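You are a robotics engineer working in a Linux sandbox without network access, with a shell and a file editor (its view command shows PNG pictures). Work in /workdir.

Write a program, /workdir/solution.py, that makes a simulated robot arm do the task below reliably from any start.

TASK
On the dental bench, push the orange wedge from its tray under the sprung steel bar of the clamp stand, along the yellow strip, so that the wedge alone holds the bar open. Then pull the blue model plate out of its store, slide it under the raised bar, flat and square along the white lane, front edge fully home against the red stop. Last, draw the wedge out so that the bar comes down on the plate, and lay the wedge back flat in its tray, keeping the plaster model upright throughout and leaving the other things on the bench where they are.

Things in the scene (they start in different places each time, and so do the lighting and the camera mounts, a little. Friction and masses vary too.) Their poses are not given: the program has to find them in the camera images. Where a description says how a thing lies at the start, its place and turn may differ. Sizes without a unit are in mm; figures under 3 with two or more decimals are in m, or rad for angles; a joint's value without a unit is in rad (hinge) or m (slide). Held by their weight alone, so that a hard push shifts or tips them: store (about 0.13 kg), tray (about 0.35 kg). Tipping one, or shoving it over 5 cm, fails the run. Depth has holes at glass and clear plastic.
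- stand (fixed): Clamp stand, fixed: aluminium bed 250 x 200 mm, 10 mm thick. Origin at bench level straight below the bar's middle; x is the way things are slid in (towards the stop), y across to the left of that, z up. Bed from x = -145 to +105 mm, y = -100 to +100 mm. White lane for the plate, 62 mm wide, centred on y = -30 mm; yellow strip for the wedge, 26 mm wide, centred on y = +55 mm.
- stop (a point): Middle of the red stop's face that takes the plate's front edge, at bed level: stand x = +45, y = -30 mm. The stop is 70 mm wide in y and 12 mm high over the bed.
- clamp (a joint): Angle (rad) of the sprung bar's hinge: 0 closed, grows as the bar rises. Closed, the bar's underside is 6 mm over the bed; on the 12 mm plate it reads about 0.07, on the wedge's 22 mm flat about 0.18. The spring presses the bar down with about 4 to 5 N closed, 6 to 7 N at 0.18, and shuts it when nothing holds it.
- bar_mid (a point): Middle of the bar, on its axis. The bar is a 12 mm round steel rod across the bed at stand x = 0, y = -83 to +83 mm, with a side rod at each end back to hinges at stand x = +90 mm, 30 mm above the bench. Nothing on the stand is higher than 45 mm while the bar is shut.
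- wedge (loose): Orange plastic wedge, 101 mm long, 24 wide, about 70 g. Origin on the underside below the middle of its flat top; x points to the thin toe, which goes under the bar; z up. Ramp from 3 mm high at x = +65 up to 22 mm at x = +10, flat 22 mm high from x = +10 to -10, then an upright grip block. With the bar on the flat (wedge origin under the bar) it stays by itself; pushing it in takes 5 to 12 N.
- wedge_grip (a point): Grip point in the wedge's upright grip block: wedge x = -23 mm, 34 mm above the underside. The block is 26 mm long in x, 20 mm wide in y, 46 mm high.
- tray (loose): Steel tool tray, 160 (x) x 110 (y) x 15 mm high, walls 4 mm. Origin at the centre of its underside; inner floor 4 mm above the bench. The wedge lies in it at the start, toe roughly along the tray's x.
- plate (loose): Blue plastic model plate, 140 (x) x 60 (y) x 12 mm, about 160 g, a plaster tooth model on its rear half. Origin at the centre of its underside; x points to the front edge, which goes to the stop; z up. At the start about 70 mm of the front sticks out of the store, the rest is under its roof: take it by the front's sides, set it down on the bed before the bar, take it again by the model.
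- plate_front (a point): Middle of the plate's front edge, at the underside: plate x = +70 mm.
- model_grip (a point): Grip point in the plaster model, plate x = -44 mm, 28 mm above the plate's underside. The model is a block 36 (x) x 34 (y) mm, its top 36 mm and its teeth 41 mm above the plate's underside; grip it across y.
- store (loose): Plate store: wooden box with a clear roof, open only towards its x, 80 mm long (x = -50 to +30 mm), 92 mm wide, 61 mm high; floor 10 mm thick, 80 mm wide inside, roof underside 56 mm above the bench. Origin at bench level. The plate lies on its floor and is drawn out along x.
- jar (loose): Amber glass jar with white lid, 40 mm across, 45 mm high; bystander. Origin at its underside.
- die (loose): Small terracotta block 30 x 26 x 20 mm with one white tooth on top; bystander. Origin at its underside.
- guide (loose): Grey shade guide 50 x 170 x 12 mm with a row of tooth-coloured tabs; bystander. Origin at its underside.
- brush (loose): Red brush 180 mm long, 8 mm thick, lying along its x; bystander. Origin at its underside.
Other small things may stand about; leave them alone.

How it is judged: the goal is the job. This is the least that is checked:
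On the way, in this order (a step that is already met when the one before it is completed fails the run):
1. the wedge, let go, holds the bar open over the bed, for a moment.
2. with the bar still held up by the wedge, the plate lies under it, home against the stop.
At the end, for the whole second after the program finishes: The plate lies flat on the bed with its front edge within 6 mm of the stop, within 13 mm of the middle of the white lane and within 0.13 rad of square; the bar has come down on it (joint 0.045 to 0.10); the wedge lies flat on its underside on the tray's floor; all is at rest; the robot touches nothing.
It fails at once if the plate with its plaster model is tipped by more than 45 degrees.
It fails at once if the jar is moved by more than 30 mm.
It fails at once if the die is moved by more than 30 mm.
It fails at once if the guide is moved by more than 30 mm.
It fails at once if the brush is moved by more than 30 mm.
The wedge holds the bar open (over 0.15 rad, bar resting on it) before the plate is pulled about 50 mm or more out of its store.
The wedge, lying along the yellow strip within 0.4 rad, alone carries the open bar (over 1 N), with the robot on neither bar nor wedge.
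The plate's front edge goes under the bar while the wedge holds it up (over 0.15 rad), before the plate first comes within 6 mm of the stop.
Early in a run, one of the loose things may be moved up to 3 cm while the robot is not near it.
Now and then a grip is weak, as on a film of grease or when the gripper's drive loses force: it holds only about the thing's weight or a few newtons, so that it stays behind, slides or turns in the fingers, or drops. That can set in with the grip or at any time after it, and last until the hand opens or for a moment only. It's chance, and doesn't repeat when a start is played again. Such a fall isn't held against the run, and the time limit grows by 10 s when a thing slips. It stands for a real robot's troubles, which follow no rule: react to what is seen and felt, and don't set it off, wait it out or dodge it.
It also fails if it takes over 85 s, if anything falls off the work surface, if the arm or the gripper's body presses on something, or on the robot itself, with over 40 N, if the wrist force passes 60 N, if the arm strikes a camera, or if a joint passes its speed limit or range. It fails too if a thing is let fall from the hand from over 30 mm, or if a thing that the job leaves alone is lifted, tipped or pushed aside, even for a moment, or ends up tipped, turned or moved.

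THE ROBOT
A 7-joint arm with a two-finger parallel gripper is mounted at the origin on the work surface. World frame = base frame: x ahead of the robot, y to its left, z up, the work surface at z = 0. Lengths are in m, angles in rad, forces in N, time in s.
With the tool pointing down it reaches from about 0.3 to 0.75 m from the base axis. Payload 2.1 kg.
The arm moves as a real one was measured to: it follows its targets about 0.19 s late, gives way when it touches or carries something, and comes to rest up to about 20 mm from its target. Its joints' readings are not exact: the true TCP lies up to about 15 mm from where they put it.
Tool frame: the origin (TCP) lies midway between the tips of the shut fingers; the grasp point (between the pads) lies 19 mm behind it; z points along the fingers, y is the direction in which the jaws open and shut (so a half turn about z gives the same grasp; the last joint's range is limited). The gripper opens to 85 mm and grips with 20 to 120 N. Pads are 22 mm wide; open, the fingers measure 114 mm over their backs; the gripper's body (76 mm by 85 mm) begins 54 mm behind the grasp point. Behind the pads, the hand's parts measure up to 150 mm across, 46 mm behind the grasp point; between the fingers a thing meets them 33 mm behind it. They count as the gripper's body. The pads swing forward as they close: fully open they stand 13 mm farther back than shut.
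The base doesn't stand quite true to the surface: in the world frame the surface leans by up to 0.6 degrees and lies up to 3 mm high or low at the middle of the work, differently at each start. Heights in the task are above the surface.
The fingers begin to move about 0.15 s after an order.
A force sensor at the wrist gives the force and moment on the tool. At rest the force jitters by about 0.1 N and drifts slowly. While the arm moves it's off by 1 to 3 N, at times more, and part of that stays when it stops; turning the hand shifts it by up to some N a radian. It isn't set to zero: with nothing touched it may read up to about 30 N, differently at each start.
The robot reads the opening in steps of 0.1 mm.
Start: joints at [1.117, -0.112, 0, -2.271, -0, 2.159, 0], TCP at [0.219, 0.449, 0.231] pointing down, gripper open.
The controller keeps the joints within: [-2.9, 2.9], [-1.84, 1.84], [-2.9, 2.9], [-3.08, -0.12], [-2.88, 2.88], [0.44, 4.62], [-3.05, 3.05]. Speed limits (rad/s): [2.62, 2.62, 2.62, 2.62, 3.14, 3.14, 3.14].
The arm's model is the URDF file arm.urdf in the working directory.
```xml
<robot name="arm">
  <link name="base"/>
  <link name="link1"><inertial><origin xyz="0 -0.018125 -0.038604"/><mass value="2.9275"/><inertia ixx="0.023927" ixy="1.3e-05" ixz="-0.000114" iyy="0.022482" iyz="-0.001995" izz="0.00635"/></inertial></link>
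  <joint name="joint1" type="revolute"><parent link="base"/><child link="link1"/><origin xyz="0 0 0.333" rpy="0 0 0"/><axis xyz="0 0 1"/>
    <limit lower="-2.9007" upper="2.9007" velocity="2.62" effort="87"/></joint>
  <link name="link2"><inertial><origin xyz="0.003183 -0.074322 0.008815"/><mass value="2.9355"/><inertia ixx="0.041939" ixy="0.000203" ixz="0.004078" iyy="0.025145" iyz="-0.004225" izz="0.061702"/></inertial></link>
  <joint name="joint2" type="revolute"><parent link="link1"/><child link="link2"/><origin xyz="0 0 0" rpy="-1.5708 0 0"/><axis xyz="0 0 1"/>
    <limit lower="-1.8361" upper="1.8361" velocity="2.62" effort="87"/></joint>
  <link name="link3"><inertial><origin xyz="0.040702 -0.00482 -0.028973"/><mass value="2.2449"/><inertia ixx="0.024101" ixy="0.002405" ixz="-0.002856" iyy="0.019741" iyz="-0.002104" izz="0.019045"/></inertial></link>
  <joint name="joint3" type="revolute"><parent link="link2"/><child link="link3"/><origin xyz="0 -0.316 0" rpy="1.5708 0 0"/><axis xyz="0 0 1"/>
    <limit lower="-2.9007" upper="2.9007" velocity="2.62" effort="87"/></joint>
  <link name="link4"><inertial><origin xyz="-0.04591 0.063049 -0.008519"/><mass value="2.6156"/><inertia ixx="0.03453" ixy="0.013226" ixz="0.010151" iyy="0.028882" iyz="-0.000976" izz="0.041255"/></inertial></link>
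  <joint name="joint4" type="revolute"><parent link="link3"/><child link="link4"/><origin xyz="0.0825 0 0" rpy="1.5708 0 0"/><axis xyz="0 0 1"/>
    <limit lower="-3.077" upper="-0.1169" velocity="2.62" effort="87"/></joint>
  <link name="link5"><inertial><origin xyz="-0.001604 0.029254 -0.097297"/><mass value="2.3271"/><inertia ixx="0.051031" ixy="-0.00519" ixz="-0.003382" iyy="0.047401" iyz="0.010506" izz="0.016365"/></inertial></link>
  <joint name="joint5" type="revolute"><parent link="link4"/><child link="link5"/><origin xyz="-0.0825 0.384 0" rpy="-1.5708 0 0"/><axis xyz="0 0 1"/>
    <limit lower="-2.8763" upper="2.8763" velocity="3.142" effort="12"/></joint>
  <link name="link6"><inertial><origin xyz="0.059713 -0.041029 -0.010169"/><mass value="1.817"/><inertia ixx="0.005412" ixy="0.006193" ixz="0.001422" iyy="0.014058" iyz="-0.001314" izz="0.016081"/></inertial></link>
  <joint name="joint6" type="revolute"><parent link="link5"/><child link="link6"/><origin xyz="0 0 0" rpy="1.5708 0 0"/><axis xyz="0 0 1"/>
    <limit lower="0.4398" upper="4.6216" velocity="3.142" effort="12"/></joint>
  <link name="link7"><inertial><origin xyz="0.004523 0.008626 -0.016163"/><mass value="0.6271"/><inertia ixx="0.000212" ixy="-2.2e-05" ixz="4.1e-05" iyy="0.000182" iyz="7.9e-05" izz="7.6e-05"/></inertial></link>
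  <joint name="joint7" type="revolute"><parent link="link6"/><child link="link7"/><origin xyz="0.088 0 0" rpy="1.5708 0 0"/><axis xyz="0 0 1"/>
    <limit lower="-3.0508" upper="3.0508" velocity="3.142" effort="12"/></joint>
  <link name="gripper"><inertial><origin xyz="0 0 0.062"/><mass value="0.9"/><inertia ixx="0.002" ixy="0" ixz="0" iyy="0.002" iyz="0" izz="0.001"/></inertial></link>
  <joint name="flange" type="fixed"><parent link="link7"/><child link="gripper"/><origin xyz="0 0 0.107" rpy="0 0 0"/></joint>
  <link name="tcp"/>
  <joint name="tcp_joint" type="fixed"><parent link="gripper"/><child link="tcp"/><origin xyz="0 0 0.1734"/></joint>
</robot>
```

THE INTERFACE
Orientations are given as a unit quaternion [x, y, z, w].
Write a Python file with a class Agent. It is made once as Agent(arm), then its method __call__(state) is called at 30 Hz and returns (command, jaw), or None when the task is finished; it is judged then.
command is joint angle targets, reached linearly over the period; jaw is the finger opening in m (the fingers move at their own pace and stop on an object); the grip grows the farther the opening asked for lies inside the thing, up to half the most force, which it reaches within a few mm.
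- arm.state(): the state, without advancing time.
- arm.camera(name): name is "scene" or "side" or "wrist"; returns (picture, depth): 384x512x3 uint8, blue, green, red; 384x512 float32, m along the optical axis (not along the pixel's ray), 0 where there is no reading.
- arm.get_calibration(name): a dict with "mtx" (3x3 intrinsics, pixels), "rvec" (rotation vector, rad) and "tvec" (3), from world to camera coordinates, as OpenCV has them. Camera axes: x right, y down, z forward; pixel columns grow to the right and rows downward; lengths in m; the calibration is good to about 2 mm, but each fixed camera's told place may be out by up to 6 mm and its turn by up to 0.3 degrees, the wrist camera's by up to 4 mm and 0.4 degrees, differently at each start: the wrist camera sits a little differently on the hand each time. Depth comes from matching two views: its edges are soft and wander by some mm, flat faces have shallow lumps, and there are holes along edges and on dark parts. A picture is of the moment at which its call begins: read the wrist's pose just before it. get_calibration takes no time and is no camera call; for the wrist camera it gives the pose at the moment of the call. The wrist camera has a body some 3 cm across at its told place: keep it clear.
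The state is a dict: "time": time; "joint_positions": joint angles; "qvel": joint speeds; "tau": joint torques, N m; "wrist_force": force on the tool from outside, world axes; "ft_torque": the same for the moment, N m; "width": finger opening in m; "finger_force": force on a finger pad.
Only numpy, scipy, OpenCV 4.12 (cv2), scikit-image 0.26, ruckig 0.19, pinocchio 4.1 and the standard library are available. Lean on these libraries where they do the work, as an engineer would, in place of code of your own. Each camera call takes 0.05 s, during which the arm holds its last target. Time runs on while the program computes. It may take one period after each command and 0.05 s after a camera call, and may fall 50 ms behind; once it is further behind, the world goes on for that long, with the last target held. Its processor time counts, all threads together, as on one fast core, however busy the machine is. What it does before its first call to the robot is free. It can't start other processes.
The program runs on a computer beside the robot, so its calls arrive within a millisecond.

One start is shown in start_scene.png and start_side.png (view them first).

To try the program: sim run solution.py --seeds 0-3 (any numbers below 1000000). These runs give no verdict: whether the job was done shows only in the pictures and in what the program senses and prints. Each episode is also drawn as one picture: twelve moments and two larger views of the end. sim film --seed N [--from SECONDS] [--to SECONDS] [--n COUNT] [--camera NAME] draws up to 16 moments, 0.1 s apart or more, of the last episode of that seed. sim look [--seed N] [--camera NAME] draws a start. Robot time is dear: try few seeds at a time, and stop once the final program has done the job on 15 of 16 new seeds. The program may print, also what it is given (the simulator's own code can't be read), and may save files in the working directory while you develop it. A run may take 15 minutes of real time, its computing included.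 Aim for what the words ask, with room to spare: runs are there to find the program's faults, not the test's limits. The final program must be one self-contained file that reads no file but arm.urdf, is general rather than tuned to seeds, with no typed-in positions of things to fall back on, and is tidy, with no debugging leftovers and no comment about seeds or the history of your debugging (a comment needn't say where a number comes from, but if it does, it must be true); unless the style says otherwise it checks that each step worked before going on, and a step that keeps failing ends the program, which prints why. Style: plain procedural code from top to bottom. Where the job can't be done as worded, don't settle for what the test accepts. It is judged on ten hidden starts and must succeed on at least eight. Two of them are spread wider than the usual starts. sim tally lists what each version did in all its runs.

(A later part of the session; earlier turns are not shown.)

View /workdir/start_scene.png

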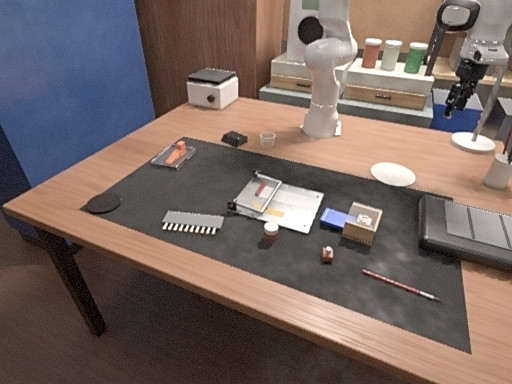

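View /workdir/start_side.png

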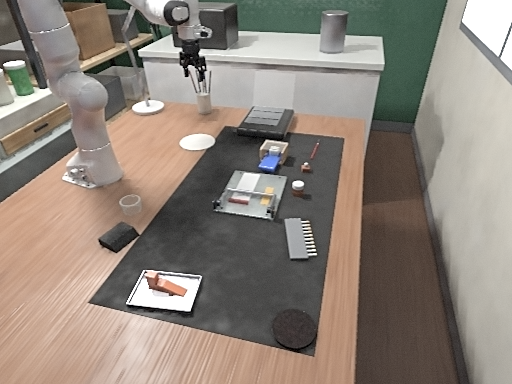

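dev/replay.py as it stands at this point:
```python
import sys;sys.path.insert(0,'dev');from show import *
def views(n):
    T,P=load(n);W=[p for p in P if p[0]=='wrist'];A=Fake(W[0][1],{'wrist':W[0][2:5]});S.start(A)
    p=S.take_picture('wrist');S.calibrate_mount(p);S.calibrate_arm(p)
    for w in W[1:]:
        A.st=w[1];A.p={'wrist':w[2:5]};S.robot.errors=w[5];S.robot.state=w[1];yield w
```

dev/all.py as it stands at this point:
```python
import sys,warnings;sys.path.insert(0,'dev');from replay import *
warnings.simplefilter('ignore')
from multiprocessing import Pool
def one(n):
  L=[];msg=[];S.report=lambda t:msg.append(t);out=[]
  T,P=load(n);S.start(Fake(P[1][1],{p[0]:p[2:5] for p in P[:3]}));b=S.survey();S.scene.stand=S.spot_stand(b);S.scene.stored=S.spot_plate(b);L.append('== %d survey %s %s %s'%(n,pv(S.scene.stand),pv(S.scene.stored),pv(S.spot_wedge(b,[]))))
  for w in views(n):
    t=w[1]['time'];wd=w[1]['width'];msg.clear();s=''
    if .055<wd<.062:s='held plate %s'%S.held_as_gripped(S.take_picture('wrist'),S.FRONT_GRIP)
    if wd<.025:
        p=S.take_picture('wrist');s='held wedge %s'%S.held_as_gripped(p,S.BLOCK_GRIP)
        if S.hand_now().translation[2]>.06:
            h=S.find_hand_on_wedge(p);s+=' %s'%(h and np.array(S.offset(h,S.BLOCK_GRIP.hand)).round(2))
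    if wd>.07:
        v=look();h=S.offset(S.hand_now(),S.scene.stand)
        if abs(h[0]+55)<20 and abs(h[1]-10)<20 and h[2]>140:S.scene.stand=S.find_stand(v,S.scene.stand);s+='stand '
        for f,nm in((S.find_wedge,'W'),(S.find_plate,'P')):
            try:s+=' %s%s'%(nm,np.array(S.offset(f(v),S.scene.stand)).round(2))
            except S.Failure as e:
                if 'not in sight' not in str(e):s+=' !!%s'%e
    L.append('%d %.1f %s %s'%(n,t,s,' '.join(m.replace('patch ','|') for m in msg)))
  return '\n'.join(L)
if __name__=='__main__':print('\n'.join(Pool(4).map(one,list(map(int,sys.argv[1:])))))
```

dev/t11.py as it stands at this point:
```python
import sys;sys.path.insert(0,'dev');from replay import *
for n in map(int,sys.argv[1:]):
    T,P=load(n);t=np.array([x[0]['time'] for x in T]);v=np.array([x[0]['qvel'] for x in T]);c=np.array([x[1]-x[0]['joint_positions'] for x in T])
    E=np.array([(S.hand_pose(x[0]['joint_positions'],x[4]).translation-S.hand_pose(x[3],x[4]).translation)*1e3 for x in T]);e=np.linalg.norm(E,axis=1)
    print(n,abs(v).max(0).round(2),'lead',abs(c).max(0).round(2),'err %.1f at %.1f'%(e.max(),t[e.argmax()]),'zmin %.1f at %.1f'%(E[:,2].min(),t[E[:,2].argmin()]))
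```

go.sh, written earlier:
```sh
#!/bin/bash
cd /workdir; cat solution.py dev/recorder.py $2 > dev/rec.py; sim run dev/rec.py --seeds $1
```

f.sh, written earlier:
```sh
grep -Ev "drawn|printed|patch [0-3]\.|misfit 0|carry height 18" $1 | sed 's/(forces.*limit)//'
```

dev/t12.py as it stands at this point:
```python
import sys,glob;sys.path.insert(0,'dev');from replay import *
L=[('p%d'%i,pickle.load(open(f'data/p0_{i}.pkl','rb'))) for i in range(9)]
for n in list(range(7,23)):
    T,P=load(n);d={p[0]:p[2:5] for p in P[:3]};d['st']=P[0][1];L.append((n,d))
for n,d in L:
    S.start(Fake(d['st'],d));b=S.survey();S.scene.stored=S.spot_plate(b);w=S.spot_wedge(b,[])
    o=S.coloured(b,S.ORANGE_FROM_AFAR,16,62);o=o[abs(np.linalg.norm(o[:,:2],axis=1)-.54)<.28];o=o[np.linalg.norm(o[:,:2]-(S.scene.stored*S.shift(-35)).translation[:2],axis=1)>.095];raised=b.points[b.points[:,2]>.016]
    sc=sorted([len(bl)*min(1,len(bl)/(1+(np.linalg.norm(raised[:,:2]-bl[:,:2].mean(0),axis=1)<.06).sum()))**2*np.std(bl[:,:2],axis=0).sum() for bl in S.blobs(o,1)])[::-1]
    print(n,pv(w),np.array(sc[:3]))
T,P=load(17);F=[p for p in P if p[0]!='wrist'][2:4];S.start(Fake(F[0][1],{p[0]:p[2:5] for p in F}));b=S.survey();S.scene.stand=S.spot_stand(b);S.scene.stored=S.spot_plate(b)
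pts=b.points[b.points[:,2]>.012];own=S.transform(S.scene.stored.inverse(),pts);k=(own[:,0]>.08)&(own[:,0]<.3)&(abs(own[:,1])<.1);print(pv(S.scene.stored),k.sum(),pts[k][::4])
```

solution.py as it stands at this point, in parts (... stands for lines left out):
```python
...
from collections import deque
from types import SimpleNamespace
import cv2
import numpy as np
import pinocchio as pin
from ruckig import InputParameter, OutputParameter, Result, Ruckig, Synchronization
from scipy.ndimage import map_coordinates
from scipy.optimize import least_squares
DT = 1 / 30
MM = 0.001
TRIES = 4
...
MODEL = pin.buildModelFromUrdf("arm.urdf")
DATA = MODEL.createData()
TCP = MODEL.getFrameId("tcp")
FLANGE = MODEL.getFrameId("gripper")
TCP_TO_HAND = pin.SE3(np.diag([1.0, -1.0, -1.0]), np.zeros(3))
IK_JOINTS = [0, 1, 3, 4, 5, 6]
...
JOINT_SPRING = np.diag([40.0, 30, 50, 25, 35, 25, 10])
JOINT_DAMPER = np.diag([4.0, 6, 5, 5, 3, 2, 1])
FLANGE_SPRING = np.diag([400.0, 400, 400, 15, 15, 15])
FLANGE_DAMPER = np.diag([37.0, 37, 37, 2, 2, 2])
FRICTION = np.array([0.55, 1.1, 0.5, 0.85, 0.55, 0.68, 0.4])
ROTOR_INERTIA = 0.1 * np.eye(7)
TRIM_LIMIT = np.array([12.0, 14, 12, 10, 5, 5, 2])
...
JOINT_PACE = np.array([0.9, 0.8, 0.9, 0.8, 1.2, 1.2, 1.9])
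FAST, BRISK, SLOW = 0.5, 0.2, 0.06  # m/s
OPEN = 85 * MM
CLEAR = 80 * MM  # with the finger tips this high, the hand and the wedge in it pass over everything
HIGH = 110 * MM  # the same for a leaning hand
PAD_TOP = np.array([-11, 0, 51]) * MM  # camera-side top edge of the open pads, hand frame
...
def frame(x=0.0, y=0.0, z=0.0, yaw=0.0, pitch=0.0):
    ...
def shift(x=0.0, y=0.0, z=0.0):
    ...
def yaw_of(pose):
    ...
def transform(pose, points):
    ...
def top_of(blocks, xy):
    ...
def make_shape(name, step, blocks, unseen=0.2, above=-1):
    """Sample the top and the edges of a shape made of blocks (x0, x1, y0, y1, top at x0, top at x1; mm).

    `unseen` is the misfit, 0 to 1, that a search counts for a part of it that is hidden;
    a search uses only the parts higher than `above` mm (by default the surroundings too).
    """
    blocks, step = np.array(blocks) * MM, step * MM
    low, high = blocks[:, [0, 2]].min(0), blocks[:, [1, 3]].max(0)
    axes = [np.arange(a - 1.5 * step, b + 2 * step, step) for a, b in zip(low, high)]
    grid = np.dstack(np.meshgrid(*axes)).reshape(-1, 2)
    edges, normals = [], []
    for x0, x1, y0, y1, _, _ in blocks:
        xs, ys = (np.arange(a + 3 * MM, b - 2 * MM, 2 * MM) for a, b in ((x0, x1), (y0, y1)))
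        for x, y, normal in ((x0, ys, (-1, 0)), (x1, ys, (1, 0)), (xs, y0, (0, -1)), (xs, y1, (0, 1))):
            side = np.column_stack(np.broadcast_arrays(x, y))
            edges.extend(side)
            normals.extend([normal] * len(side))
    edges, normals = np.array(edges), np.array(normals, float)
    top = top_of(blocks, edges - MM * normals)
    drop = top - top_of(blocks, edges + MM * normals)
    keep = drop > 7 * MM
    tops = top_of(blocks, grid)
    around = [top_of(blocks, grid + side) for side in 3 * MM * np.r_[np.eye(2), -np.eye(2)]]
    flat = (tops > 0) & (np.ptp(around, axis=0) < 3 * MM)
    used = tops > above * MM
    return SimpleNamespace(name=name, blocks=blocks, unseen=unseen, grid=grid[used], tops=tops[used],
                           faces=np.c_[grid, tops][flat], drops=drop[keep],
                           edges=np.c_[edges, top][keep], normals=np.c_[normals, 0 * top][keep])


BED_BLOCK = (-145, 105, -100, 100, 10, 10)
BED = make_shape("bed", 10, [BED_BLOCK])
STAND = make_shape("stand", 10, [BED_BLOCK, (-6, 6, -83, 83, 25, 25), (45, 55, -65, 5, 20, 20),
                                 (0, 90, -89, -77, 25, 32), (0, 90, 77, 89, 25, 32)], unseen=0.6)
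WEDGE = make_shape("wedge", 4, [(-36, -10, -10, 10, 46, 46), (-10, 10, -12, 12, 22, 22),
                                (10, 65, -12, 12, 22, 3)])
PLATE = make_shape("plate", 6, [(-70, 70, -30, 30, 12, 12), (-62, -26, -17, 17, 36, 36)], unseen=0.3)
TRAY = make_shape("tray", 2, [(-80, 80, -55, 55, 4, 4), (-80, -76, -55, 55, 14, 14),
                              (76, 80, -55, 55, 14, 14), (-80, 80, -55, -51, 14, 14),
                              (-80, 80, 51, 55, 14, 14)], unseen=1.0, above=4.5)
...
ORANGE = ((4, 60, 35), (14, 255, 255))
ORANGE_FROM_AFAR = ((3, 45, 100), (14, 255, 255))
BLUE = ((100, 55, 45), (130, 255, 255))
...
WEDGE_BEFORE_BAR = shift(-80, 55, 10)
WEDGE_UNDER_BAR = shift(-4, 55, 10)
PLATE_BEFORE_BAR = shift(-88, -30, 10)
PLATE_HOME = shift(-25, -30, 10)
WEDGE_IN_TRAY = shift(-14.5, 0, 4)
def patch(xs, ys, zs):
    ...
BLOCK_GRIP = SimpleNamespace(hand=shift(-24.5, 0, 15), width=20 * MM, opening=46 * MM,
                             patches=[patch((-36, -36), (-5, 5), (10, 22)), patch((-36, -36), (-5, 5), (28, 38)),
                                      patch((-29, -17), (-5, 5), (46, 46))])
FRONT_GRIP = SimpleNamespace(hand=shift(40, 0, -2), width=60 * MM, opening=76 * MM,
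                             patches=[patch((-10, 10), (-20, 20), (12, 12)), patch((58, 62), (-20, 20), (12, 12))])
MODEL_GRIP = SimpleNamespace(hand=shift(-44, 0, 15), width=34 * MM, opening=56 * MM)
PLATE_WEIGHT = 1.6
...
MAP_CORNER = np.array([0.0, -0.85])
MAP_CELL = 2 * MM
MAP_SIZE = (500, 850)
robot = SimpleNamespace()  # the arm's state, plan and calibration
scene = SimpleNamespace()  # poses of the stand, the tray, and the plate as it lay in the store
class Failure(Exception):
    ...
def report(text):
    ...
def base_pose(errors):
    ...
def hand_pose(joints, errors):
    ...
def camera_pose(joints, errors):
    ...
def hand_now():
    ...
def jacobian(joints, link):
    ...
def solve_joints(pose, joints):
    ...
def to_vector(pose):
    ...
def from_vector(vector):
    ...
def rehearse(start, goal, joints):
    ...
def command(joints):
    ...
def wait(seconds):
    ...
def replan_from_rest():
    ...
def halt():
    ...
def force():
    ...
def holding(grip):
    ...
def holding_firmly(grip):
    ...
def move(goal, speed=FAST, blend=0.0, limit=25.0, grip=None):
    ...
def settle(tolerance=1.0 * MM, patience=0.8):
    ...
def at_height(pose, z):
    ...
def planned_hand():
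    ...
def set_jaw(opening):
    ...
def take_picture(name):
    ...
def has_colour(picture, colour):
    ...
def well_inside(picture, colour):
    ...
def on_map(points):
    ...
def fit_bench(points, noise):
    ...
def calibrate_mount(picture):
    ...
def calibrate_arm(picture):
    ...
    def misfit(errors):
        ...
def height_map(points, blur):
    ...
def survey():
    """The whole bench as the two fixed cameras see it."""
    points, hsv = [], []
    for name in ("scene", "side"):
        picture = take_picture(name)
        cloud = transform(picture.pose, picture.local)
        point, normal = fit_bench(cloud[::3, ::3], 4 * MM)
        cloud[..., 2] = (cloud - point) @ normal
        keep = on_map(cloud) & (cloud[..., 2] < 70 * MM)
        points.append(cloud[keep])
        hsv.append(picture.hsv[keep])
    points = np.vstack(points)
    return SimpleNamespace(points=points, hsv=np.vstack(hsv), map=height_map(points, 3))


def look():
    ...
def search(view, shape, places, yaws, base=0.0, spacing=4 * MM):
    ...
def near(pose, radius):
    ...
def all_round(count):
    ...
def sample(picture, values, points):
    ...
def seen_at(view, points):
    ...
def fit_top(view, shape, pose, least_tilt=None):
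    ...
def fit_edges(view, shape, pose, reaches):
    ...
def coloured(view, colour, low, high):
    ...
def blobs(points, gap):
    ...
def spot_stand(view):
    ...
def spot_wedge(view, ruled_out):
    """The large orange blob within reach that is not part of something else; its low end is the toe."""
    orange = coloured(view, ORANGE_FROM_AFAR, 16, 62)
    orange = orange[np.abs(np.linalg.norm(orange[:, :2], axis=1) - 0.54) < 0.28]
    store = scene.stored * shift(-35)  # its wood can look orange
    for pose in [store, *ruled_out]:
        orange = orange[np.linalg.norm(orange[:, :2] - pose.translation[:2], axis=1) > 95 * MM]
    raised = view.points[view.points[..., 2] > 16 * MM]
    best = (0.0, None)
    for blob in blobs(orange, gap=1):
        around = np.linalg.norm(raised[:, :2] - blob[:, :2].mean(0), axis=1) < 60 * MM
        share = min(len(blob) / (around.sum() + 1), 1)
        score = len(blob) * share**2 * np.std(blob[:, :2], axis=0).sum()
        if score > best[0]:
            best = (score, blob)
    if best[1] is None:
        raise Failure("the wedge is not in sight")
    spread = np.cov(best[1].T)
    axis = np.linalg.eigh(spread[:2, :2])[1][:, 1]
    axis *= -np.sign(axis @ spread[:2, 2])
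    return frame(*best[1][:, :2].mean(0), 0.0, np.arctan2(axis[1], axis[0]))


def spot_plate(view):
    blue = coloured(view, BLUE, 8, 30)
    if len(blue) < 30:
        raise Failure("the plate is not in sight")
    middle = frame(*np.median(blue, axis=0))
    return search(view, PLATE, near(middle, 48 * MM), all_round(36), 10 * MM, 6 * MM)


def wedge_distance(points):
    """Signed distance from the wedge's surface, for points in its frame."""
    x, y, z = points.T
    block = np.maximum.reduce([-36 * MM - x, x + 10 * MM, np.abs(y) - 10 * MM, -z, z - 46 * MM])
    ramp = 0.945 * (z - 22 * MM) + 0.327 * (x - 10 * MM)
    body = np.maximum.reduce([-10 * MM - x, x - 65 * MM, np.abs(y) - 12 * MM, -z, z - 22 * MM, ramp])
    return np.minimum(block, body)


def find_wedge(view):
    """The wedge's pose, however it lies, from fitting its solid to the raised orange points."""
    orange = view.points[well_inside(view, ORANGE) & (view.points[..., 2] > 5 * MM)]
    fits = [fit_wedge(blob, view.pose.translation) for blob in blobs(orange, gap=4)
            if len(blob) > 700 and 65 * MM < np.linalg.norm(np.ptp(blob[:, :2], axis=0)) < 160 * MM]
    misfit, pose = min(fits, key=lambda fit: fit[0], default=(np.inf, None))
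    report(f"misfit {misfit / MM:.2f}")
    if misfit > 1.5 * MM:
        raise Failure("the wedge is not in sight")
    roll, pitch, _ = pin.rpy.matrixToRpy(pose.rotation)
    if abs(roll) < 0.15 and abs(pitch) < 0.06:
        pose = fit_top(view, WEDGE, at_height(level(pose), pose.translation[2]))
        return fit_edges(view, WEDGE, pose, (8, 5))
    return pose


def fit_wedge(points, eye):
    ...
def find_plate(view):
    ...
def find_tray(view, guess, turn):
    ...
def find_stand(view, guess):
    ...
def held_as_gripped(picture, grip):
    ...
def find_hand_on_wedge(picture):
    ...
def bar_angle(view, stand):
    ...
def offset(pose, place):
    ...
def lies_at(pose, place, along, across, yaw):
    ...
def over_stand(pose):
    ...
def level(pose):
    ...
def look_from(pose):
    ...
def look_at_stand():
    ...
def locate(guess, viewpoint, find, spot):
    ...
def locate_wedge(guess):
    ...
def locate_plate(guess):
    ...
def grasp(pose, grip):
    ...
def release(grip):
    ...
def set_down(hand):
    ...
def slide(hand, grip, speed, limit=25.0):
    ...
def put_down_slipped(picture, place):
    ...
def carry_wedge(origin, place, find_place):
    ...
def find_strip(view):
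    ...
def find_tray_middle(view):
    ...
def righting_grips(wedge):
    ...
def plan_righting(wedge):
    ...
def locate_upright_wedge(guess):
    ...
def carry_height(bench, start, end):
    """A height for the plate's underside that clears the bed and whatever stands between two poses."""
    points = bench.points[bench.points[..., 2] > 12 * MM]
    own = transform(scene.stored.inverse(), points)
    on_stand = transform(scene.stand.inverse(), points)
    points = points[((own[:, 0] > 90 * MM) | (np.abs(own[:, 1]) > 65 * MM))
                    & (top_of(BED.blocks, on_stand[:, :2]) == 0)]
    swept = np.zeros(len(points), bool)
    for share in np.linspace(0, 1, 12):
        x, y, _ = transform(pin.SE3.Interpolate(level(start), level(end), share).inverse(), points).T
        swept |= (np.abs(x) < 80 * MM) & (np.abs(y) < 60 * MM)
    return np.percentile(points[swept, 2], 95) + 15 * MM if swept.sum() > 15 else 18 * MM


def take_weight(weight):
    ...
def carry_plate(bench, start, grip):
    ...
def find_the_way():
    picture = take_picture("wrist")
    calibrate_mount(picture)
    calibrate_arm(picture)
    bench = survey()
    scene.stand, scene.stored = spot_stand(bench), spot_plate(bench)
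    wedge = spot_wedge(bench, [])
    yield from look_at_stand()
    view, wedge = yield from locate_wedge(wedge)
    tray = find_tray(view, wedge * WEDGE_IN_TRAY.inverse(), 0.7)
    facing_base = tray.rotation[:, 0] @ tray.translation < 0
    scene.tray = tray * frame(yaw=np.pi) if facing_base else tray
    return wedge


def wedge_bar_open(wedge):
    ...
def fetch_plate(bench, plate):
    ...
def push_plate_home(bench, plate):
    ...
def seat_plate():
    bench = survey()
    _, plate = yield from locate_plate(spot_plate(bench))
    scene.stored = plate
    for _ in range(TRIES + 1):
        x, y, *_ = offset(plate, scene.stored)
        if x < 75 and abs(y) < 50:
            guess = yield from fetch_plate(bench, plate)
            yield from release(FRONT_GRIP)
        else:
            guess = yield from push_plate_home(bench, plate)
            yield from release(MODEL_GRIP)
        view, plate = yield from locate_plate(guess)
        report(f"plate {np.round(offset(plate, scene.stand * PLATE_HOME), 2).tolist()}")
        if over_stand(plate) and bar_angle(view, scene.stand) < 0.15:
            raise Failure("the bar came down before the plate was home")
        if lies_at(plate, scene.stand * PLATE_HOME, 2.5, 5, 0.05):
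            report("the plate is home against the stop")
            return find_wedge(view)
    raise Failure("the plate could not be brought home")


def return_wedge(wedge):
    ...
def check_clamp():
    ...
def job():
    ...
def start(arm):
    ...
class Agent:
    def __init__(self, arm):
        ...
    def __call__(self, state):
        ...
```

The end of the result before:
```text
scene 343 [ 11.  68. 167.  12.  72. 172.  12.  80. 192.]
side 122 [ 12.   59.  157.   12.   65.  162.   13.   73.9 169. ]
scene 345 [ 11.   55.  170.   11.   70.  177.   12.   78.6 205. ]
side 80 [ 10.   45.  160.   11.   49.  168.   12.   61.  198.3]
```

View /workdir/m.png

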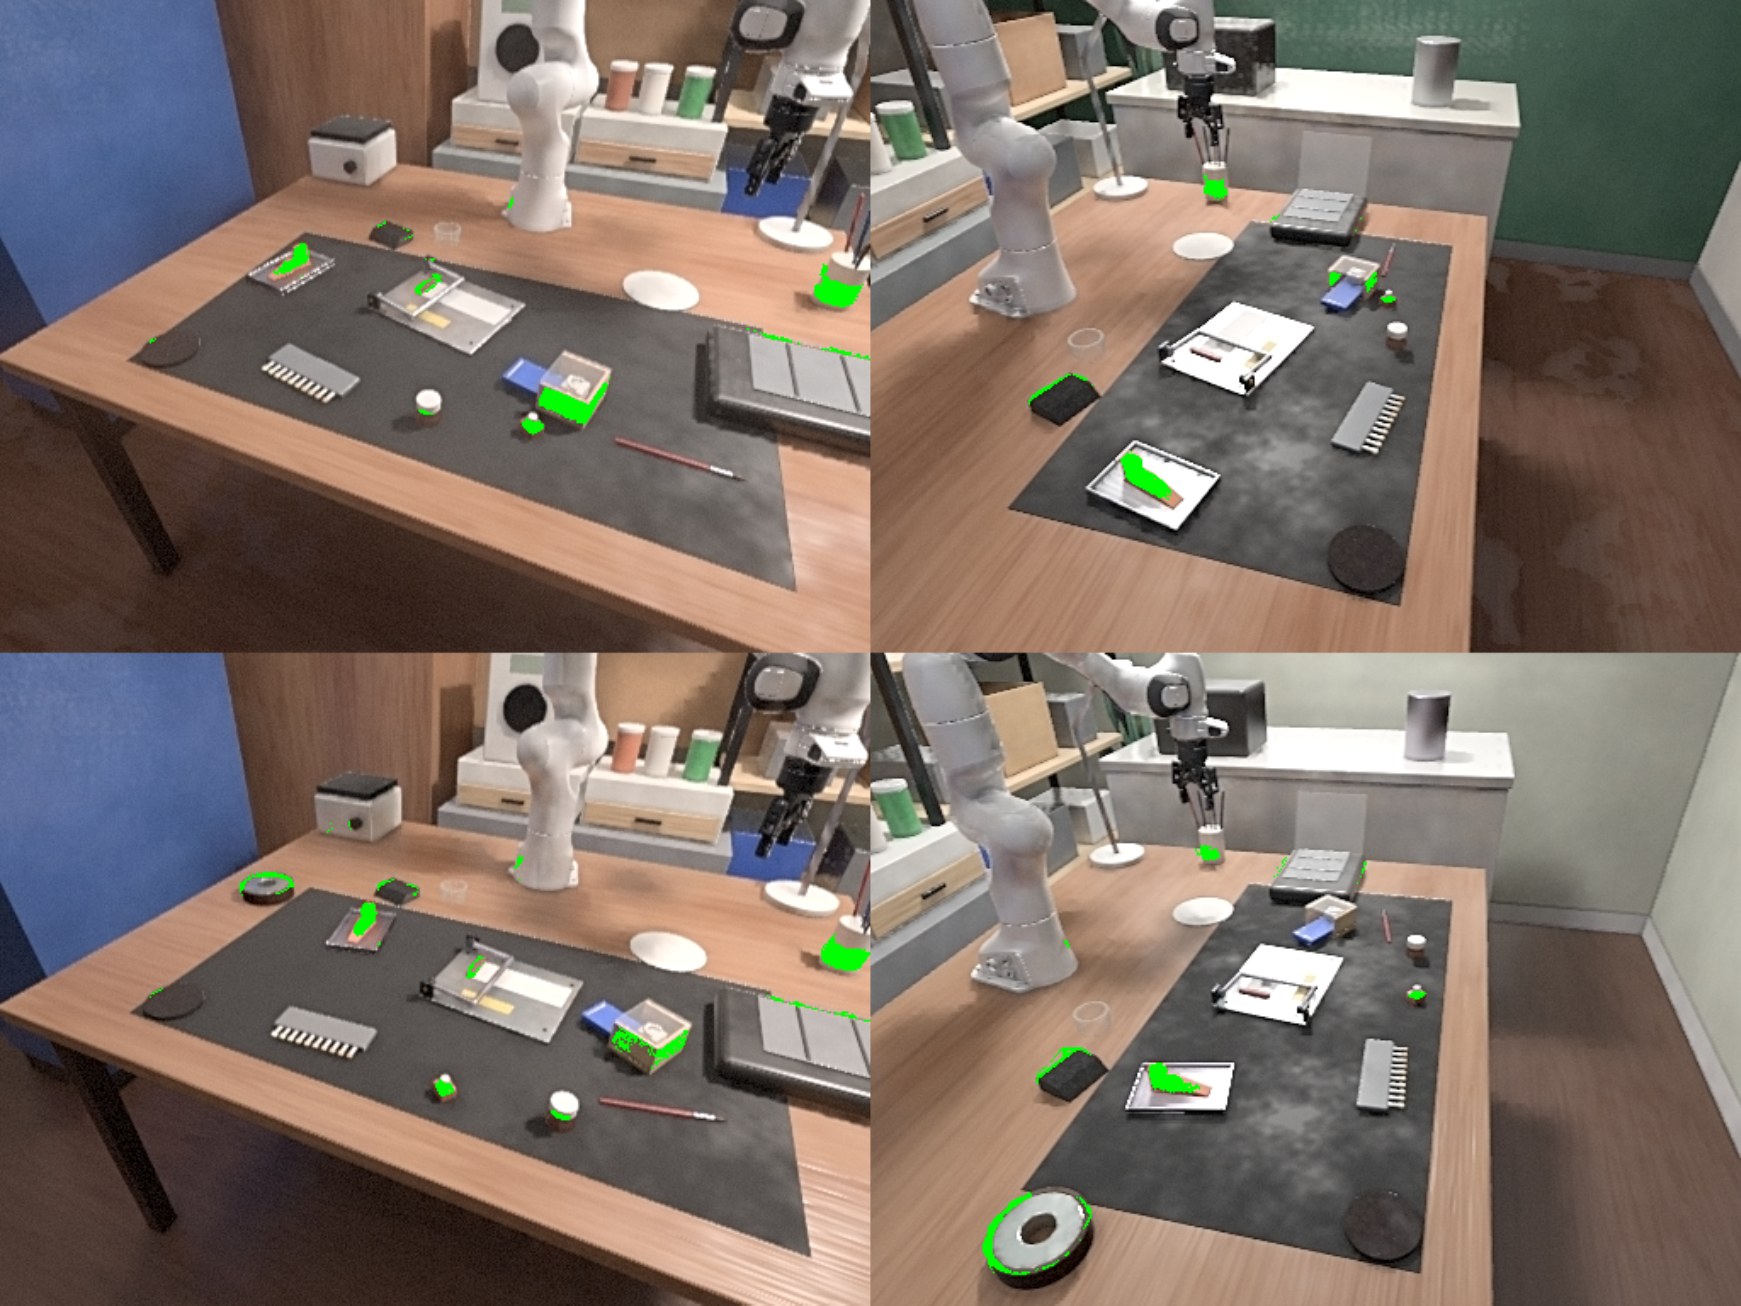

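```bash
cd /workdir; python3 - <<'E'
exec(open('dev/ed.py').read())
rep("ORANGE_FROM_AFAR, 16, 62)","ORANGE_FROM_AFAR, 12, 62)")
rep("        keep = on_map(cloud) & (cloud[..., 2] < 70 * MM)\n","        # Leave out the arm, and the stray readings along its outline.\n        arm = cv2.dilate((cloud[..., 2] > 120 * MM).astype(np.uint8), np.ones((11, 11))) > 0\n        keep = on_map(cloud) & ~arm\n")
rep("        if score > best[0]:\n            best = (score, blob)","        if score > best[0] and np.sum(raised[around, 2] > 68 * MM) < 10:\n            best = (score, blob)")
rep('''    on_stand = transform(scene.stand.inverse(), points)
    points = points[((own[:, 0] > 90 * MM) | (np.abs(own[:, 1]) > 65 * MM))
                    & (top_of(BED.blocks, on_stand[:, :2]) == 0)]''','''    on_stand = np.abs(transform((scene.stand * shift(-20)).inverse(), points))
    points = points[((own[:, 0] > 90 * MM) | (np.abs(own[:, 1]) > 65 * MM))
                    & ((on_stand[:, 0] > 140 * MM) | (on_stand[:, 1] > 115 * MM))]''')
rep("if swept.sum() > 15 else","if swept.sum() > 20 else")
rep("name=name, blocks=blocks, ","name=name, ")
save()
E
sed -i 's/AFAR,16,62/AFAR,12,62/; s/for bl in S.blobs(o,1)\]/for bl in S.blobs(o,1) if (raised[np.linalg.norm(raised[:,:2]-bl[:,:2].mean(0),axis=1)<.06,2]>.068).sum()<10]/; s/print(n,pv(w),/print(n,pv(S.spot_stand(b)),pv(S.scene.stored),pv(w),/' dev/t12.py; OMP_NUM_THREADS=1 python3 dev/t12.py | sed 's/  */ /g'
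```

```text
p0 [480. -84. 0. -1.833] [654. 180. 10. -2.094] [ 472.413 -439.093 0. -0.136] [18.438 0.153 0.146]
p1 [540. 0. 0. -1.309] [576. 270. 10. -1.92] [ 400.901 -293.637 0. -0.01 ] [15.464 1.877 0.277]
p2 [ 528. -132. 0. -1.833] [576. 144. 10. -1.396] [ 459.417 -436.366 0. 0.062] [19.043 4.684 2.54 ]
p3 [ 576. -120. 0. -1.833] [444. 192. 10. -2.269] [ 540.708 -407.5 0. 0.133] [20.972 2.86 2.153]
p4 [ 492. -108. 0. -1.571] [546. 180. 10. -1.571] [ 550.939 -396.255 0. 0.243] [18.235 3.291 2.506]
p5 [528. 36. 0. -1.702] [558. 294. 10. -1.92] [ 431.458 -295.556 0. 0.191] [15.6 2.646 0.621]
p6 [480. -36. 0. -1.702] [654. 198. 10. -1.92] [ 522.137 -280.355 0. 0.186] [17.539 2.264 2.229]
p7 [504. -48. 0. -1.702] [498. 294. 10. -1.222] [ 514.795 -335.018 0. 3.038] [18.289 2.668 2.038]
p8 [492. -72. 0. -1.44] [534. 264. 10. -1.222] [ 428.055 -400.579 0. 0.01 ] [17.954 4.529 2.423]
7 [552. -12. 0. -1.702] [492. 252. 10. -1.571] [ 514.912 -279.578 0. 0.01 ] [21.135 5.189 3.574]
8 [660. 24. 0. -1.702] [522. 306. 10. -1.396] [ 354.534 -377.407 0. -0.135] [22.586 2.779 1.799]
9 [528. -72. 0. -1.702] [516. 204. 10. -1.222] [ 497.305 -362.76 0. -2.843] [9.264 1.212 1.08 ]
10 [ 396. -180. 0. -1.833] [408. 258. 10. -1.92] [ 602.657 -350.528 0. 0.197] [18.261 4.371 3.711]
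11 [588. -60. 0. -1.44] [420. 210. 10. -1.92] [ 564.176 -340.265 0. 0.155] [20.663 7.323 2.841]
12 [528. 48. 0. -1.833] [612. 276. 10. -1.745] [ 452.612 -492.142 0. 0.398] [25.043 4.294 0.434]
13 [552. -36. 0. -1.702] [570. 216. 10. -1.396] [ 344.432 -290.719 0. 0.037] [15.628 7.284 2.925]
14 [528. -96. 0. -1.571] [528. 270. 10. -1.047] [ 340.222 -399.82 0. -0.461] [18.958 1.497 0.113]
15 [528. -72. 0. -1.702] [510. 216. 10. -1.047] [ 496.012 -364.299 0. -2.81 ] [9.283 2.881 1.353]
16 [552. -12. 0. -1.702] [492. 252. 10. -1.571] [ 514.912 -279.578 0. 0.01 ] [21.135 5.189 3.574]
17 [ 396. -180. 0. -1.833] [408. 252. 10. -1.92] [ 603.513 -351.176 0. 0.261] [20.252 4.096 2.346]
18 [660. 24. 0. -1.702] [522. 306. 10. -1.396] [ 354.534 -377.407 0. -0.135] [22.586 2.779 1.799]
19 [588. -60. 0. -1.44] [420. 210. 10. -1.92] [ 564.176 -340.265 0. 0.155] [20.663 7.323 2.841]
20 [528. 48. 0. -1.833] [612. 276. 10. -1.745] [ 452.612 -492.142 0. 0.398] [25.043 4.294 0.434]
21 [552. -36. 0. -1.702] [570. 216. 10. -1.396] [ 344.432 -290.719 0. 0.037] [15.628 7.284 2.925]
22 [528. -96. 0. -1.571] [528. 270. 10. -1.047] [ 340.222 -399.82 0. -0.461] [18.958 1.497 0.113]
[366. 240. 10. -0.524] 308 [[0.458 0.227 0.047]
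 [0.469 0.231 0.051]
 [0.468 0.229 0.046]
 [0.47 0.24 0.051]
 [0.469 0.232 0.044]
 [0.475 0.244 0.051]
 [0.467 0.227 0.037]
 [0.473 0.239 0.045]
 [0.477 0.25 0.051]
 [0.469 0.228 0.036]
 [0.474 0.239 0.042]
 [0.48 0.251 0.049]
 [0.457 0.222 0.022]
 [0.472 0.234 0.035]
 [0.476 0.246 0.041]
 [0.484 0.257 0.05 ]
 [0.466 0.226 0.025]
 [0.47 0.238 0.032]
 [0.478 0.249 0.04 ]
 [0.483 0.261 0.047]
 [0.466 0.226 0.021]
 [0.476 0.238 0.032]
 [0.479 0.25 0.037]
 [0.484 0.261 0.044]
 [0.492 0.272 0.052]
 [0.473 0.233 0.025]
 [0.475 0.245 0.029]
 [0.482 0.256 0.037]
 [0.492 0.268 0.047]
 [0.498 0.278 0.055]
 [0.47 0.234 0.019]
 [0.475 0.246 0.025]
 [0.483 0.257 0.034]
 [0.493 0.268 0.044]
 [0.471 0.229 0.014]
 [0.473 0.24 0.019]
 [0.484 0.255 0.031]
 [0.493 0.266 0.04 ]
 [0.499 0.277 0.047]
 [0.475 0.244 0.017]
 [0.48 0.256 0.025]
 [0.49 0.267 0.035]
 [0.495 0.278 0.041]
 [0.478 0.25 0.018]
 [0.486 0.262 0.027]
 [0.494 0.273 0.036]
 [0.477 0.251 0.013]
 [0.487 0.263 0.023]
 [0.494 0.274 0.032]
 [0.483 0.258 0.016]
 [0.491 0.269 0.024]
 [0.487 0.261 0.015]
 [0.495 0.272 0.024]
 [0.49 0.268 0.016]
 [0.498 0.279 0.025]
 [0.492 0.275 0.012]
 [0.479 0.273 0.049]
 [0.48 0.269 0.047]
 [0.471 0.257 0.047]
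 [0.483 0.273 0.04 ]
 [0.47 0.247 0.048]
 [0.48 0.268 0.038]
 [0.469 0.237 0.048]
 [0.478 0.26 0.037]
 [0.49 0.278 0.029]
 [0.474 0.248 0.038]
 [0.482 0.276 0.025]
 [0.468 0.24 0.037]
 [0.479 0.257 0.03 ]
 [0.489 0.282 0.018]
 [0.473 0.25 0.028]
 [0.484 0.271 0.018]
 [0.467 0.242 0.027]
 [0.479 0.258 0.02 ]
 [0.464 0.236 0.025]
 [0.475 0.256 0.015]
 [0.466 0.244 0.016]]
```

```bash
cd /workdir; cat > dev/t15.py <<'E'
import sys;sys.path.insert(0,'dev');from replay import *
S.report=lambda t:None
def alt(v):
    blue=max(S.blobs(S.coloured(v,S.BLUE,8,30),1),key=len)[:,:2];m=np.median(blue,0);P=v.points[(v.points[:,2]>.032)&(v.points[:,2]<.065),:2];P=P[np.linalg.norm(P-m,axis=1)<.125];d=m-(np.percentile(P,5,0)+np.percentile(P,95,0))/2
    return S.frame(*m,0,np.arctan2(d[1],d[0]))*S.shift(-25)
for n in (2,3,4,5,6,7,11,12,17,18,21,22):
    T,P=load(n);F=[p for p in P if p[0]!='wrist'];R=[]
    for k in (0,2):
        S.start(Fake(F[k][1],{p[0]:p[2:5] for p in F[k:k+2]}));b=S.survey();R+=[S.spot_plate(b),alt(b)]
    S.scene.stand=S.spot_stand(b)
    for w in views(n):
        if w[1]['time']>F[3][1]['time']:tr=S.find_plate(look());break
    print(n,*[np.array(S.offset(r,tr))[[0,1,3]].round(1) for r in R])
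E
OMP_NUM_THREADS=1 python3 dev/t15.py
```

```text
2 [-3.7 -1.5 -0.3] [8.2 2.3 0.1] [ 2.   0.1 -0.3] [9.5 3.6 0. ]
3 [ 5.  -7.2  0. ] [11.8 11.9 -0.2] [  5.1 -13.2   0.2] [ 9.2 11.6 -0.2]
4 [-2.3 -6.6  0.1] [-6.4 10.3 -0.3] [-15.7  -6.    0.1] [-4.3 10.5 -0.2]
5 [ -8.  -17.6   0.4] [7.1 6.9 0.1] [ -8.  -17.6   0.4] [ 8.5 12.5 -0.2]
6 [ -3.6 -16.7   0.3] [ 0.4 -1.  -0.1] [-11.5 -19.7   0.1] [ 3.1  4.2 -0.1]
7 [ -9.9 -10.4   0.1] [ 6.   5.3 -0.1] [ -9.2 -22.4   0.2] [ 5.8  6.4 -0.2]
Traceback (most recent call last):
  File "/workdir/dev/t15.py", line 12, in <module>
    if w[1]['time']>F[3][1]['time']:tr=S.find_plate(look());break
                                       ~~~~~~~~~~~~^^^^^^^^
  File "/workdir/solution.py", line 658, in find_plate
    raise Failure("the plate is not in sight")
solution.Failure: the plate is not in sight
```

```bash
cd /workdir; sed -i 's/7,11,12,17,18,21,22/17,18,19,20,21,22/; s/(2,3,4,5,6,/(/' dev/t15.py; OMP_NUM_THREADS=1 python3 dev/t15.py
python3 - <<'E'
exec(open('dev/ed.py').read())
between("def spot_plate(view):","def wedge_distance",'''def spot_plate(view):
    """The largest blue blob; it points away from the tall thing beside it, the store or else the model."""
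    blue = blobs(coloured(view, BLUE, 6, 30), gap=1)
    if not blue:
        raise Failure("the plate is not in sight")
    middle = np.median(max(blue, key=len)[:, :2], axis=0)
    tall = view.points[(view.points[:, 2] > 30 * MM) & (view.points[:, 2] < 65 * MM), :2] - middle
    tall = tall[np.linalg.norm(tall, axis=1) < 125 * MM]
    x, y = -np.percentile(tall, (5, 95), axis=0).mean(0) if len(tall) else scene.stand.rotation[:2, 0]
    return frame(*middle, 0.0, np.arctan2(y, x)) * shift(-30)


''')
rep("    scene.stand, scene.stored = spot_stand(bench), spot_plate(bench)\n","    scene.stand = spot_stand(bench)\n    scene.stored = spot_plate(bench)\n")
rep("locate_plate(spot_plate(bench))","locate_plate(scene.stored)")
save()
E
OMP_NUM_THREADS=1 python3 dev/all.py 16 17 18 19 20 21 22 | sed 's/  */ /g' | grep -E "False|!!|==|misfit [1-9]"; dev/go.sh 10 > log3.txt;  dev/go.sh 13 >> log3.txt; dev/go.sh 20-23 >> log3.txt; bash dev/f.sh log3.txt; python3 dev/t11.py $(seq 23 28)
```

```text
== 16 survey [552. -12. 0. -1.702] [505.663 238.809 0. -1.675] [ 514.912 -279.578 0. 0.01 ]
== 17 survey [ 396. -180. 0. -1.833] [428.133 238.448 0. -2.084] [ 603.513 -351.176 0. 0.261]
17 38.3 held wedge False the grip has given way
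17 40.1 stand W[-1.88 52.73 9.72 -0.01 0. ] P[-24.71 -29.46 9.92 -0. 0. ] misfit 1.00
17 44.1 held wedge False the grip has given way
== 18 survey [660. 24. 0. -1.702] [538.033 301.648 0. -1.624] [ 354.534 -377.407 0. -0.135]
18 43.4 W[ 603.06 -200.03 19.08 -1.73 1.59] misfit 1.49
== 19 survey [588. -60. 0. -1.44] [434.087 201.332 0. -1.901] [ 564.176 -340.265 0. 0.155]
== 20 survey [528. 48. 0. -1.833] [625.598 260.06 0. -2.026] [ 452.612 -492.142 0. 0.398]
== 21 survey [552. -36. 0. -1.702] [591.297 205.103 0. -1.711] [ 344.432 -290.719 0. 0.037]
== 22 survey [528. -96. 0. -1.571] [547.735 265.185 0. -1.508] [ 340.222 -399.82 0. -0.461]
seed 10: ran (46.64 s, 0.76 s of it while the program computed)
  peaks : {'wrist_N': 8.36, 'joint_speed': 0.6}
    record 23
     14.7 s  wedge [3.39, -0.36, -0.26, -0.01, 0.0]
     14.7 s  the wedge holds the bar open at 0.17 rad
     25.1 s  plate [-61.64, 0.9, -0.31, 0.01, 0.0]
     32.4 s  plate [-0.29, 1.17, 0.0, 0.0, 0.0]
     32.4 s  the plate is home against the stop
     42.8 s  wedge [-0.17, 0.33, -0.3, 0.0, 0.0]
     42.8 s  the wedge lies in its tray
     45.2 s  done: bar at 0.064 rad, plate 0.2 mm from the stop, 1.2 mm and 0.002 rad off the lane
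1 run
seed 13: ran (22.57 s, 0.27 s of it while the program computed)
  peaks : {'wrist_N': 1.01, 'joint_speed': 0.43}
    record 24
      6.5 s  misfit inf
      7.4 s  misfit inf
     13.6 s  misfit inf
     21.1 s  misfit inf
     21.1 s  giving up: the wedge is not in sight
1 run
seed 20: ran (51.97 s, 0.88 s of it while the program computed)
  peaks : {'wrist_N': 8.61, 'joint_speed': 0.61}
    record 27
     15.8 s  wedge [3.32, -0.14, -0.43, 0.0, 0.0]
     15.8 s  the wedge holds the bar open at 0.17 rad
     26.4 s  plate [-61.31, -1.01, -0.32, 0.01, 0.0]
     33.3 s  plate [0.53, 0.01, -0.15, -0.01, 0.0]
     33.3 s  the plate is home against the stop
     36.1 s  patch 12.3 36
     36.1 s  the grip has slipped
     38.0 s  wedge [211.76, 288.13, 5.89, -1.74, 0.0]
     48.2 s  wedge [0.52, -0.31, -0.3, -0.0, 0.0]
     48.2 s  the wedge lies in its tray
     50.5 s  done: bar at 0.061 rad, plate -0.7 mm from the stop, 0.1 mm and -0.004 rad off the lane
seed 21: ran (50.1 s, 1.25 s of it while the program computed)
  peaks : {'wrist_N': 6.53, 'joint_speed': 0.6}
    record 28
     17.7 s  wedge [1.7, -0.02, -0.09, 0.0, 0.0]
     17.7 s  the wedge holds the bar open at 0.17 rad
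     28.2 s  plate [-61.51, 0.79, -0.33, 0.01, 0.0]
     35.8 s  plate [0.2, 1.22, -0.28, -0.01, 0.0]
     35.8 s  the plate is home against the stop
     46.3 s  wedge [1.27, 1.35, -0.14, 0.02, 0.0]
     46.3 s  the wedge lies in its tray
     48.6 s  done: bar at 0.059 rad, plate 0.0 mm from the stop, 1.2 mm and -0.004 rad off the lane
seed 22: ran (49.3 s, 1.05 s of it while the program computed)
  peaks : {'wrist_N': 7.8, 'joint_speed': 0.6}
    record 26
     16.3 s  wedge [2.49, 0.14, 0.04, -0.01, 0.0]
     16.3 s  the wedge holds the bar open at 0.17 rad
     23.0 s  carry height 60
     28.2 s  plate [-63.17, 0.8, -0.33, 0.01, 0.0]
     35.6 s  plate [0.16, 0.07, -0.12, -0.01, 0.0]
     35.6 s  the plate is home against the stop
     45.7 s  wedge [0.68, -0.46, -0.16, -0.0, 0.0]
     45.7 s  the wedge lies in its tray
     47.9 s  done: bar at 0.062 rad, plate -0.5 mm from the stop, 0.2 mm and 0.003 rad off the lane
seed 23: ran (50.48 s, 0.97 s of it while the program computed)
  peaks : {'wrist_N': 7.68, 'joint_speed': 0.59}
    record 25
     16.7 s  wedge [3.06, -0.53, 0.01, -0.03, 0.0]
     16.7 s  the wedge holds the bar open at 0.17 rad
     27.8 s  plate [-60.46, 0.21, -0.36, -0.01, 0.0]
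     36.0 s  plate [0.36, 0.74, -0.37, 0.0, 0.0]
     36.0 s  the plate is home against the stop
     46.9 s  wedge [-0.75, 1.96, -0.41, 0.03, 0.0]
     46.9 s  the wedge lies in its tray
     49.0 s  done: bar at 0.063 rad, plate -0.2 mm from the stop, 0.6 mm and -0.001 rad off the lane
4 run
23 [0.79 0.57 0.02 0.53 0.25 0.54 1.9 ] lead [0.18 0.18 0.02 0.16 0.06 0.14 0.44] err 8.1 at 35.2 zmin -3.3 at 7.6
24 [0.52 0.47 0.   0.74 0.03 0.29 1.34] lead [0.12 0.17 0.01 0.25 0.03 0.1  0.3 ] err 3.1 at 0.8 zmin -2.9 at 0.8
25 [0.62 0.55 0.04 0.66 0.18 0.51 1.86] lead [0.14 0.18 0.01 0.22 0.05 0.14 0.43] err 8.9 at 38.8 zmin -3.3 at 8.8
26 [0.83 0.6  0.03 0.69 0.17 0.52 1.89] lead [0.19 0.18 0.02 0.23 0.05 0.14 0.44] err 9.1 at 38.4 zmin -3.8 at 8.6
27 [0.78 0.65 0.04 0.76 0.23 0.61 1.91] lead [0.18 0.19 0.02 0.23 0.06 0.15 0.44] err 8.5 at 40.6 zmin -3.6 at 8.1
28 [0.61 0.57 0.01 0.65 0.17 0.47 1.89] lead [0.13 0.19 0.01 0.21 0.05 0.13 0.44] err 8.5 at 38.6 zmin -5.1 at 10.0
Traceback (most recent call last):
  File "/workdir/dev/t15.py", line 12, in <module>
    if w[1]['time']>F[3][1]['time']:tr=S.find_plate(look());break
                                       ~~~~~~~~~~~~^^^^^^^^
  File "/workdir/solution.py", line 673, in find_plate
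    pose = fit_edges(view, PLATE, fit_top(view, PLATE, pose, least_tilt=0.03), (14, 10, 7))
  File "/workdir/solution.py", line 544, in fit_edges
    raise Failure(f"too little of the {shape.name} is in sight")
solution.Failure: too little of the plate is in sight
```

```bash
cd /workdir; cat > dev/t16.py <<'E'
import sys;sys.path.insert(0,'dev');from replay import *
out=[]
for n,ts in((24,(6,7)),(18,(43,44)),(26,(17,19))):
  for w in views(n):
    if ts[0]<w[1]['time']<ts[1]:
        v=look();im=w[3].copy();m=S.well_inside(v,S.ORANGE)&(v.points[...,2]>.005);im[m]=(0,255,0);out.append(im)
T,P=load(26);F=[p for p in P if p[0]!='wrist'][2:4];S.start(Fake(F[0][1],{p[0]:p[2:5] for p in F}));b=S.survey();out+=[F[0][3],F[1][3]]
h=cv2.applyColorMap(np.clip(np.nan_to_num(b.map)/.06*255,0,255).astype('u1'),cv2.COLORMAP_TURBO)[116:,200:712];out.append(h)
cv2.imwrite('m.png',np.vstack([np.hstack(out[:3]),np.hstack(out[3:6])]))
E
python3 dev/t16.py
```

View /workdir/m.png

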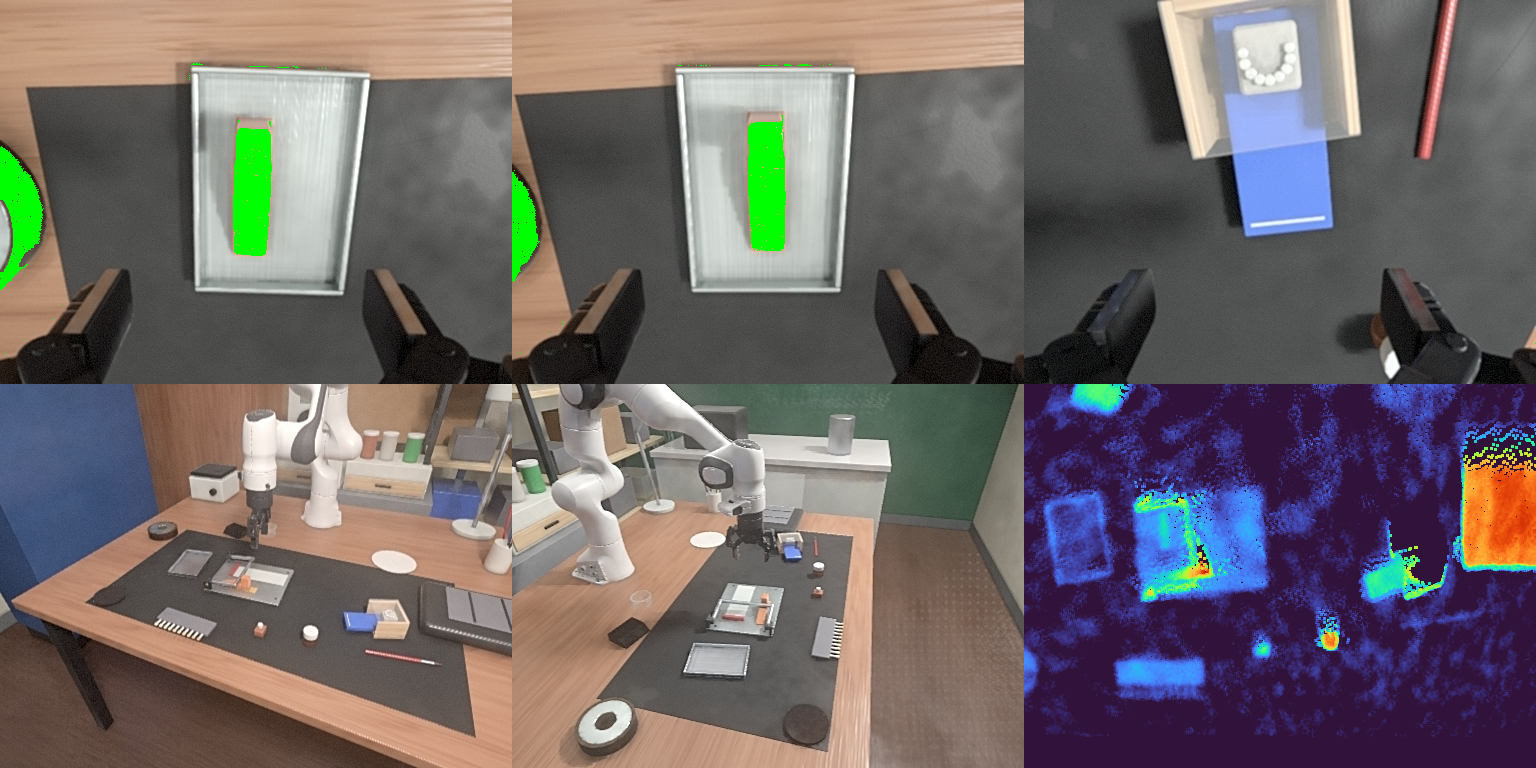

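```bash
cd /workdir; python3 - <<'E'
exec(open('dev/ed.py').read())
between("    orange = view.points[well_inside(view, ORANGE)","    roll, pitch, _ = pin.rpy.matrixToRpy(pose.rotation)\n    if abs(roll)",'''    raised = well_inside(view, ORANGE) & (view.points[..., 2] > 5 * MM)
    solid = cv2.morphologyEx(cv2.medianBlur(raised.astype(np.uint8), 3), cv2.MORPH_OPEN, np.ones((9, 9))) > 0
    for gap in (4, 0):  # the bar may split the wedge in two; another orange thing may lie close by
        fits = [fit_wedge(blob, view.pose.translation) for blob in blobs(view.points[raised & solid], gap)
                if len(blob) > 700 and 65 * MM < np.linalg.norm(np.ptp(blob[:, :2], axis=0)) < 140 * MM]
        misfit, pose = min(fits, key=lambda fit: fit[0], default=(np.inf, None))
        report(f"misfit {misfit / MM:.2f}")
        if misfit < 1.3 * MM:
            break
    else:
        raise Failure("the wedge is not in sight")
''')
rep("np.linspace(0, 1, 12)","np.linspace(0.1, 1, 12)");rep("np.abs(y) < 60 * MM","np.abs(y) < 55 * MM")
save()
E
OMP_NUM_THREADS=1 python3 dev/all.py $(seq 2 14) $(seq 16 28) | sed 's/  */ /g' > all.txt; grep -E "False|!!|misfit [1-9]" all.txt; grep -E "^24 " all.txt; grep -c "W\[" all.txt;  grep "W\[" all.txt | grep -v " 0\. \]" | cut -c1-120; grep -o "misfit 0.*" all.txt | sort | tail -3
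```

```text
2 45.4 held wedge False [-6.03 0. 0.79 0. 0. ] |15.4 34 the grip has slipped
2 51.3 held wedge False [-7.44 0. 0.86 0. 0.08] |17.7 35 the grip has slipped
2 57.8 held wedge False [-5.31 0. 4.66 0. 0.04] |14.1 36 the grip has slipped
3 36.7 held wedge False |10.8 36 the grip has slipped
4 15.1 stand W[ 0.07 53.83 9.65 0.01 0. ] !!too little of the plate is in sight misfit 0.75
9 6.5 !!too little of the plate is in sight misfit inf misfit inf
9 7.4 !!too little of the plate is in sight misfit inf misfit inf
9 8.0 !!too little of the plate is in sight misfit inf misfit inf
17 38.3 held wedge False the grip has given way
17 44.1 held wedge False the grip has given way
25 46.9 W[ 225.61 -133.96 3.58 1.72 0. ] !!too little of the plate is in sight misfit 0.64
26 45.7 W[224.18 -42.13 3.66 1.66 0. ] !!too little of the plate is in sight misfit 0.78
27 36.1 held wedge False |12.3 36 the grip has slipped
24 3.6 stand misfit inf misfit inf
24 6.5 W[ 430.67 -253.56 3.9 1.64 0. ] misfit 0.72
24 7.4 W[ 430.93 -253.07 3.75 1.64 0. ] misfit 0.71
24 13.6 misfit inf misfit inf
24 21.1 misfit inf misfit inf
132
2 42.5 W[346.39 40.73 12.01 1.6 0.13] misfit 0.73
2 48.4 W[346.58 35.52 12.56 1.64 0.14] misfit 0.78
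2 54.9 W[346.07 25.99 13.56 1.64 0.15] misfit 0.72
2 61.1 W[346.86 5.78 11.68 1.65 0.33] misfit 0.82
2 64.1 W[347.76 4.72 11.56 1.66 0.34] misfit 0.78
2 65.0 W[347.45 4.84 11.64 1.67 0.34] misfit 0.86
misfit 0.95
misfit 0.95
misfit 0.98
```

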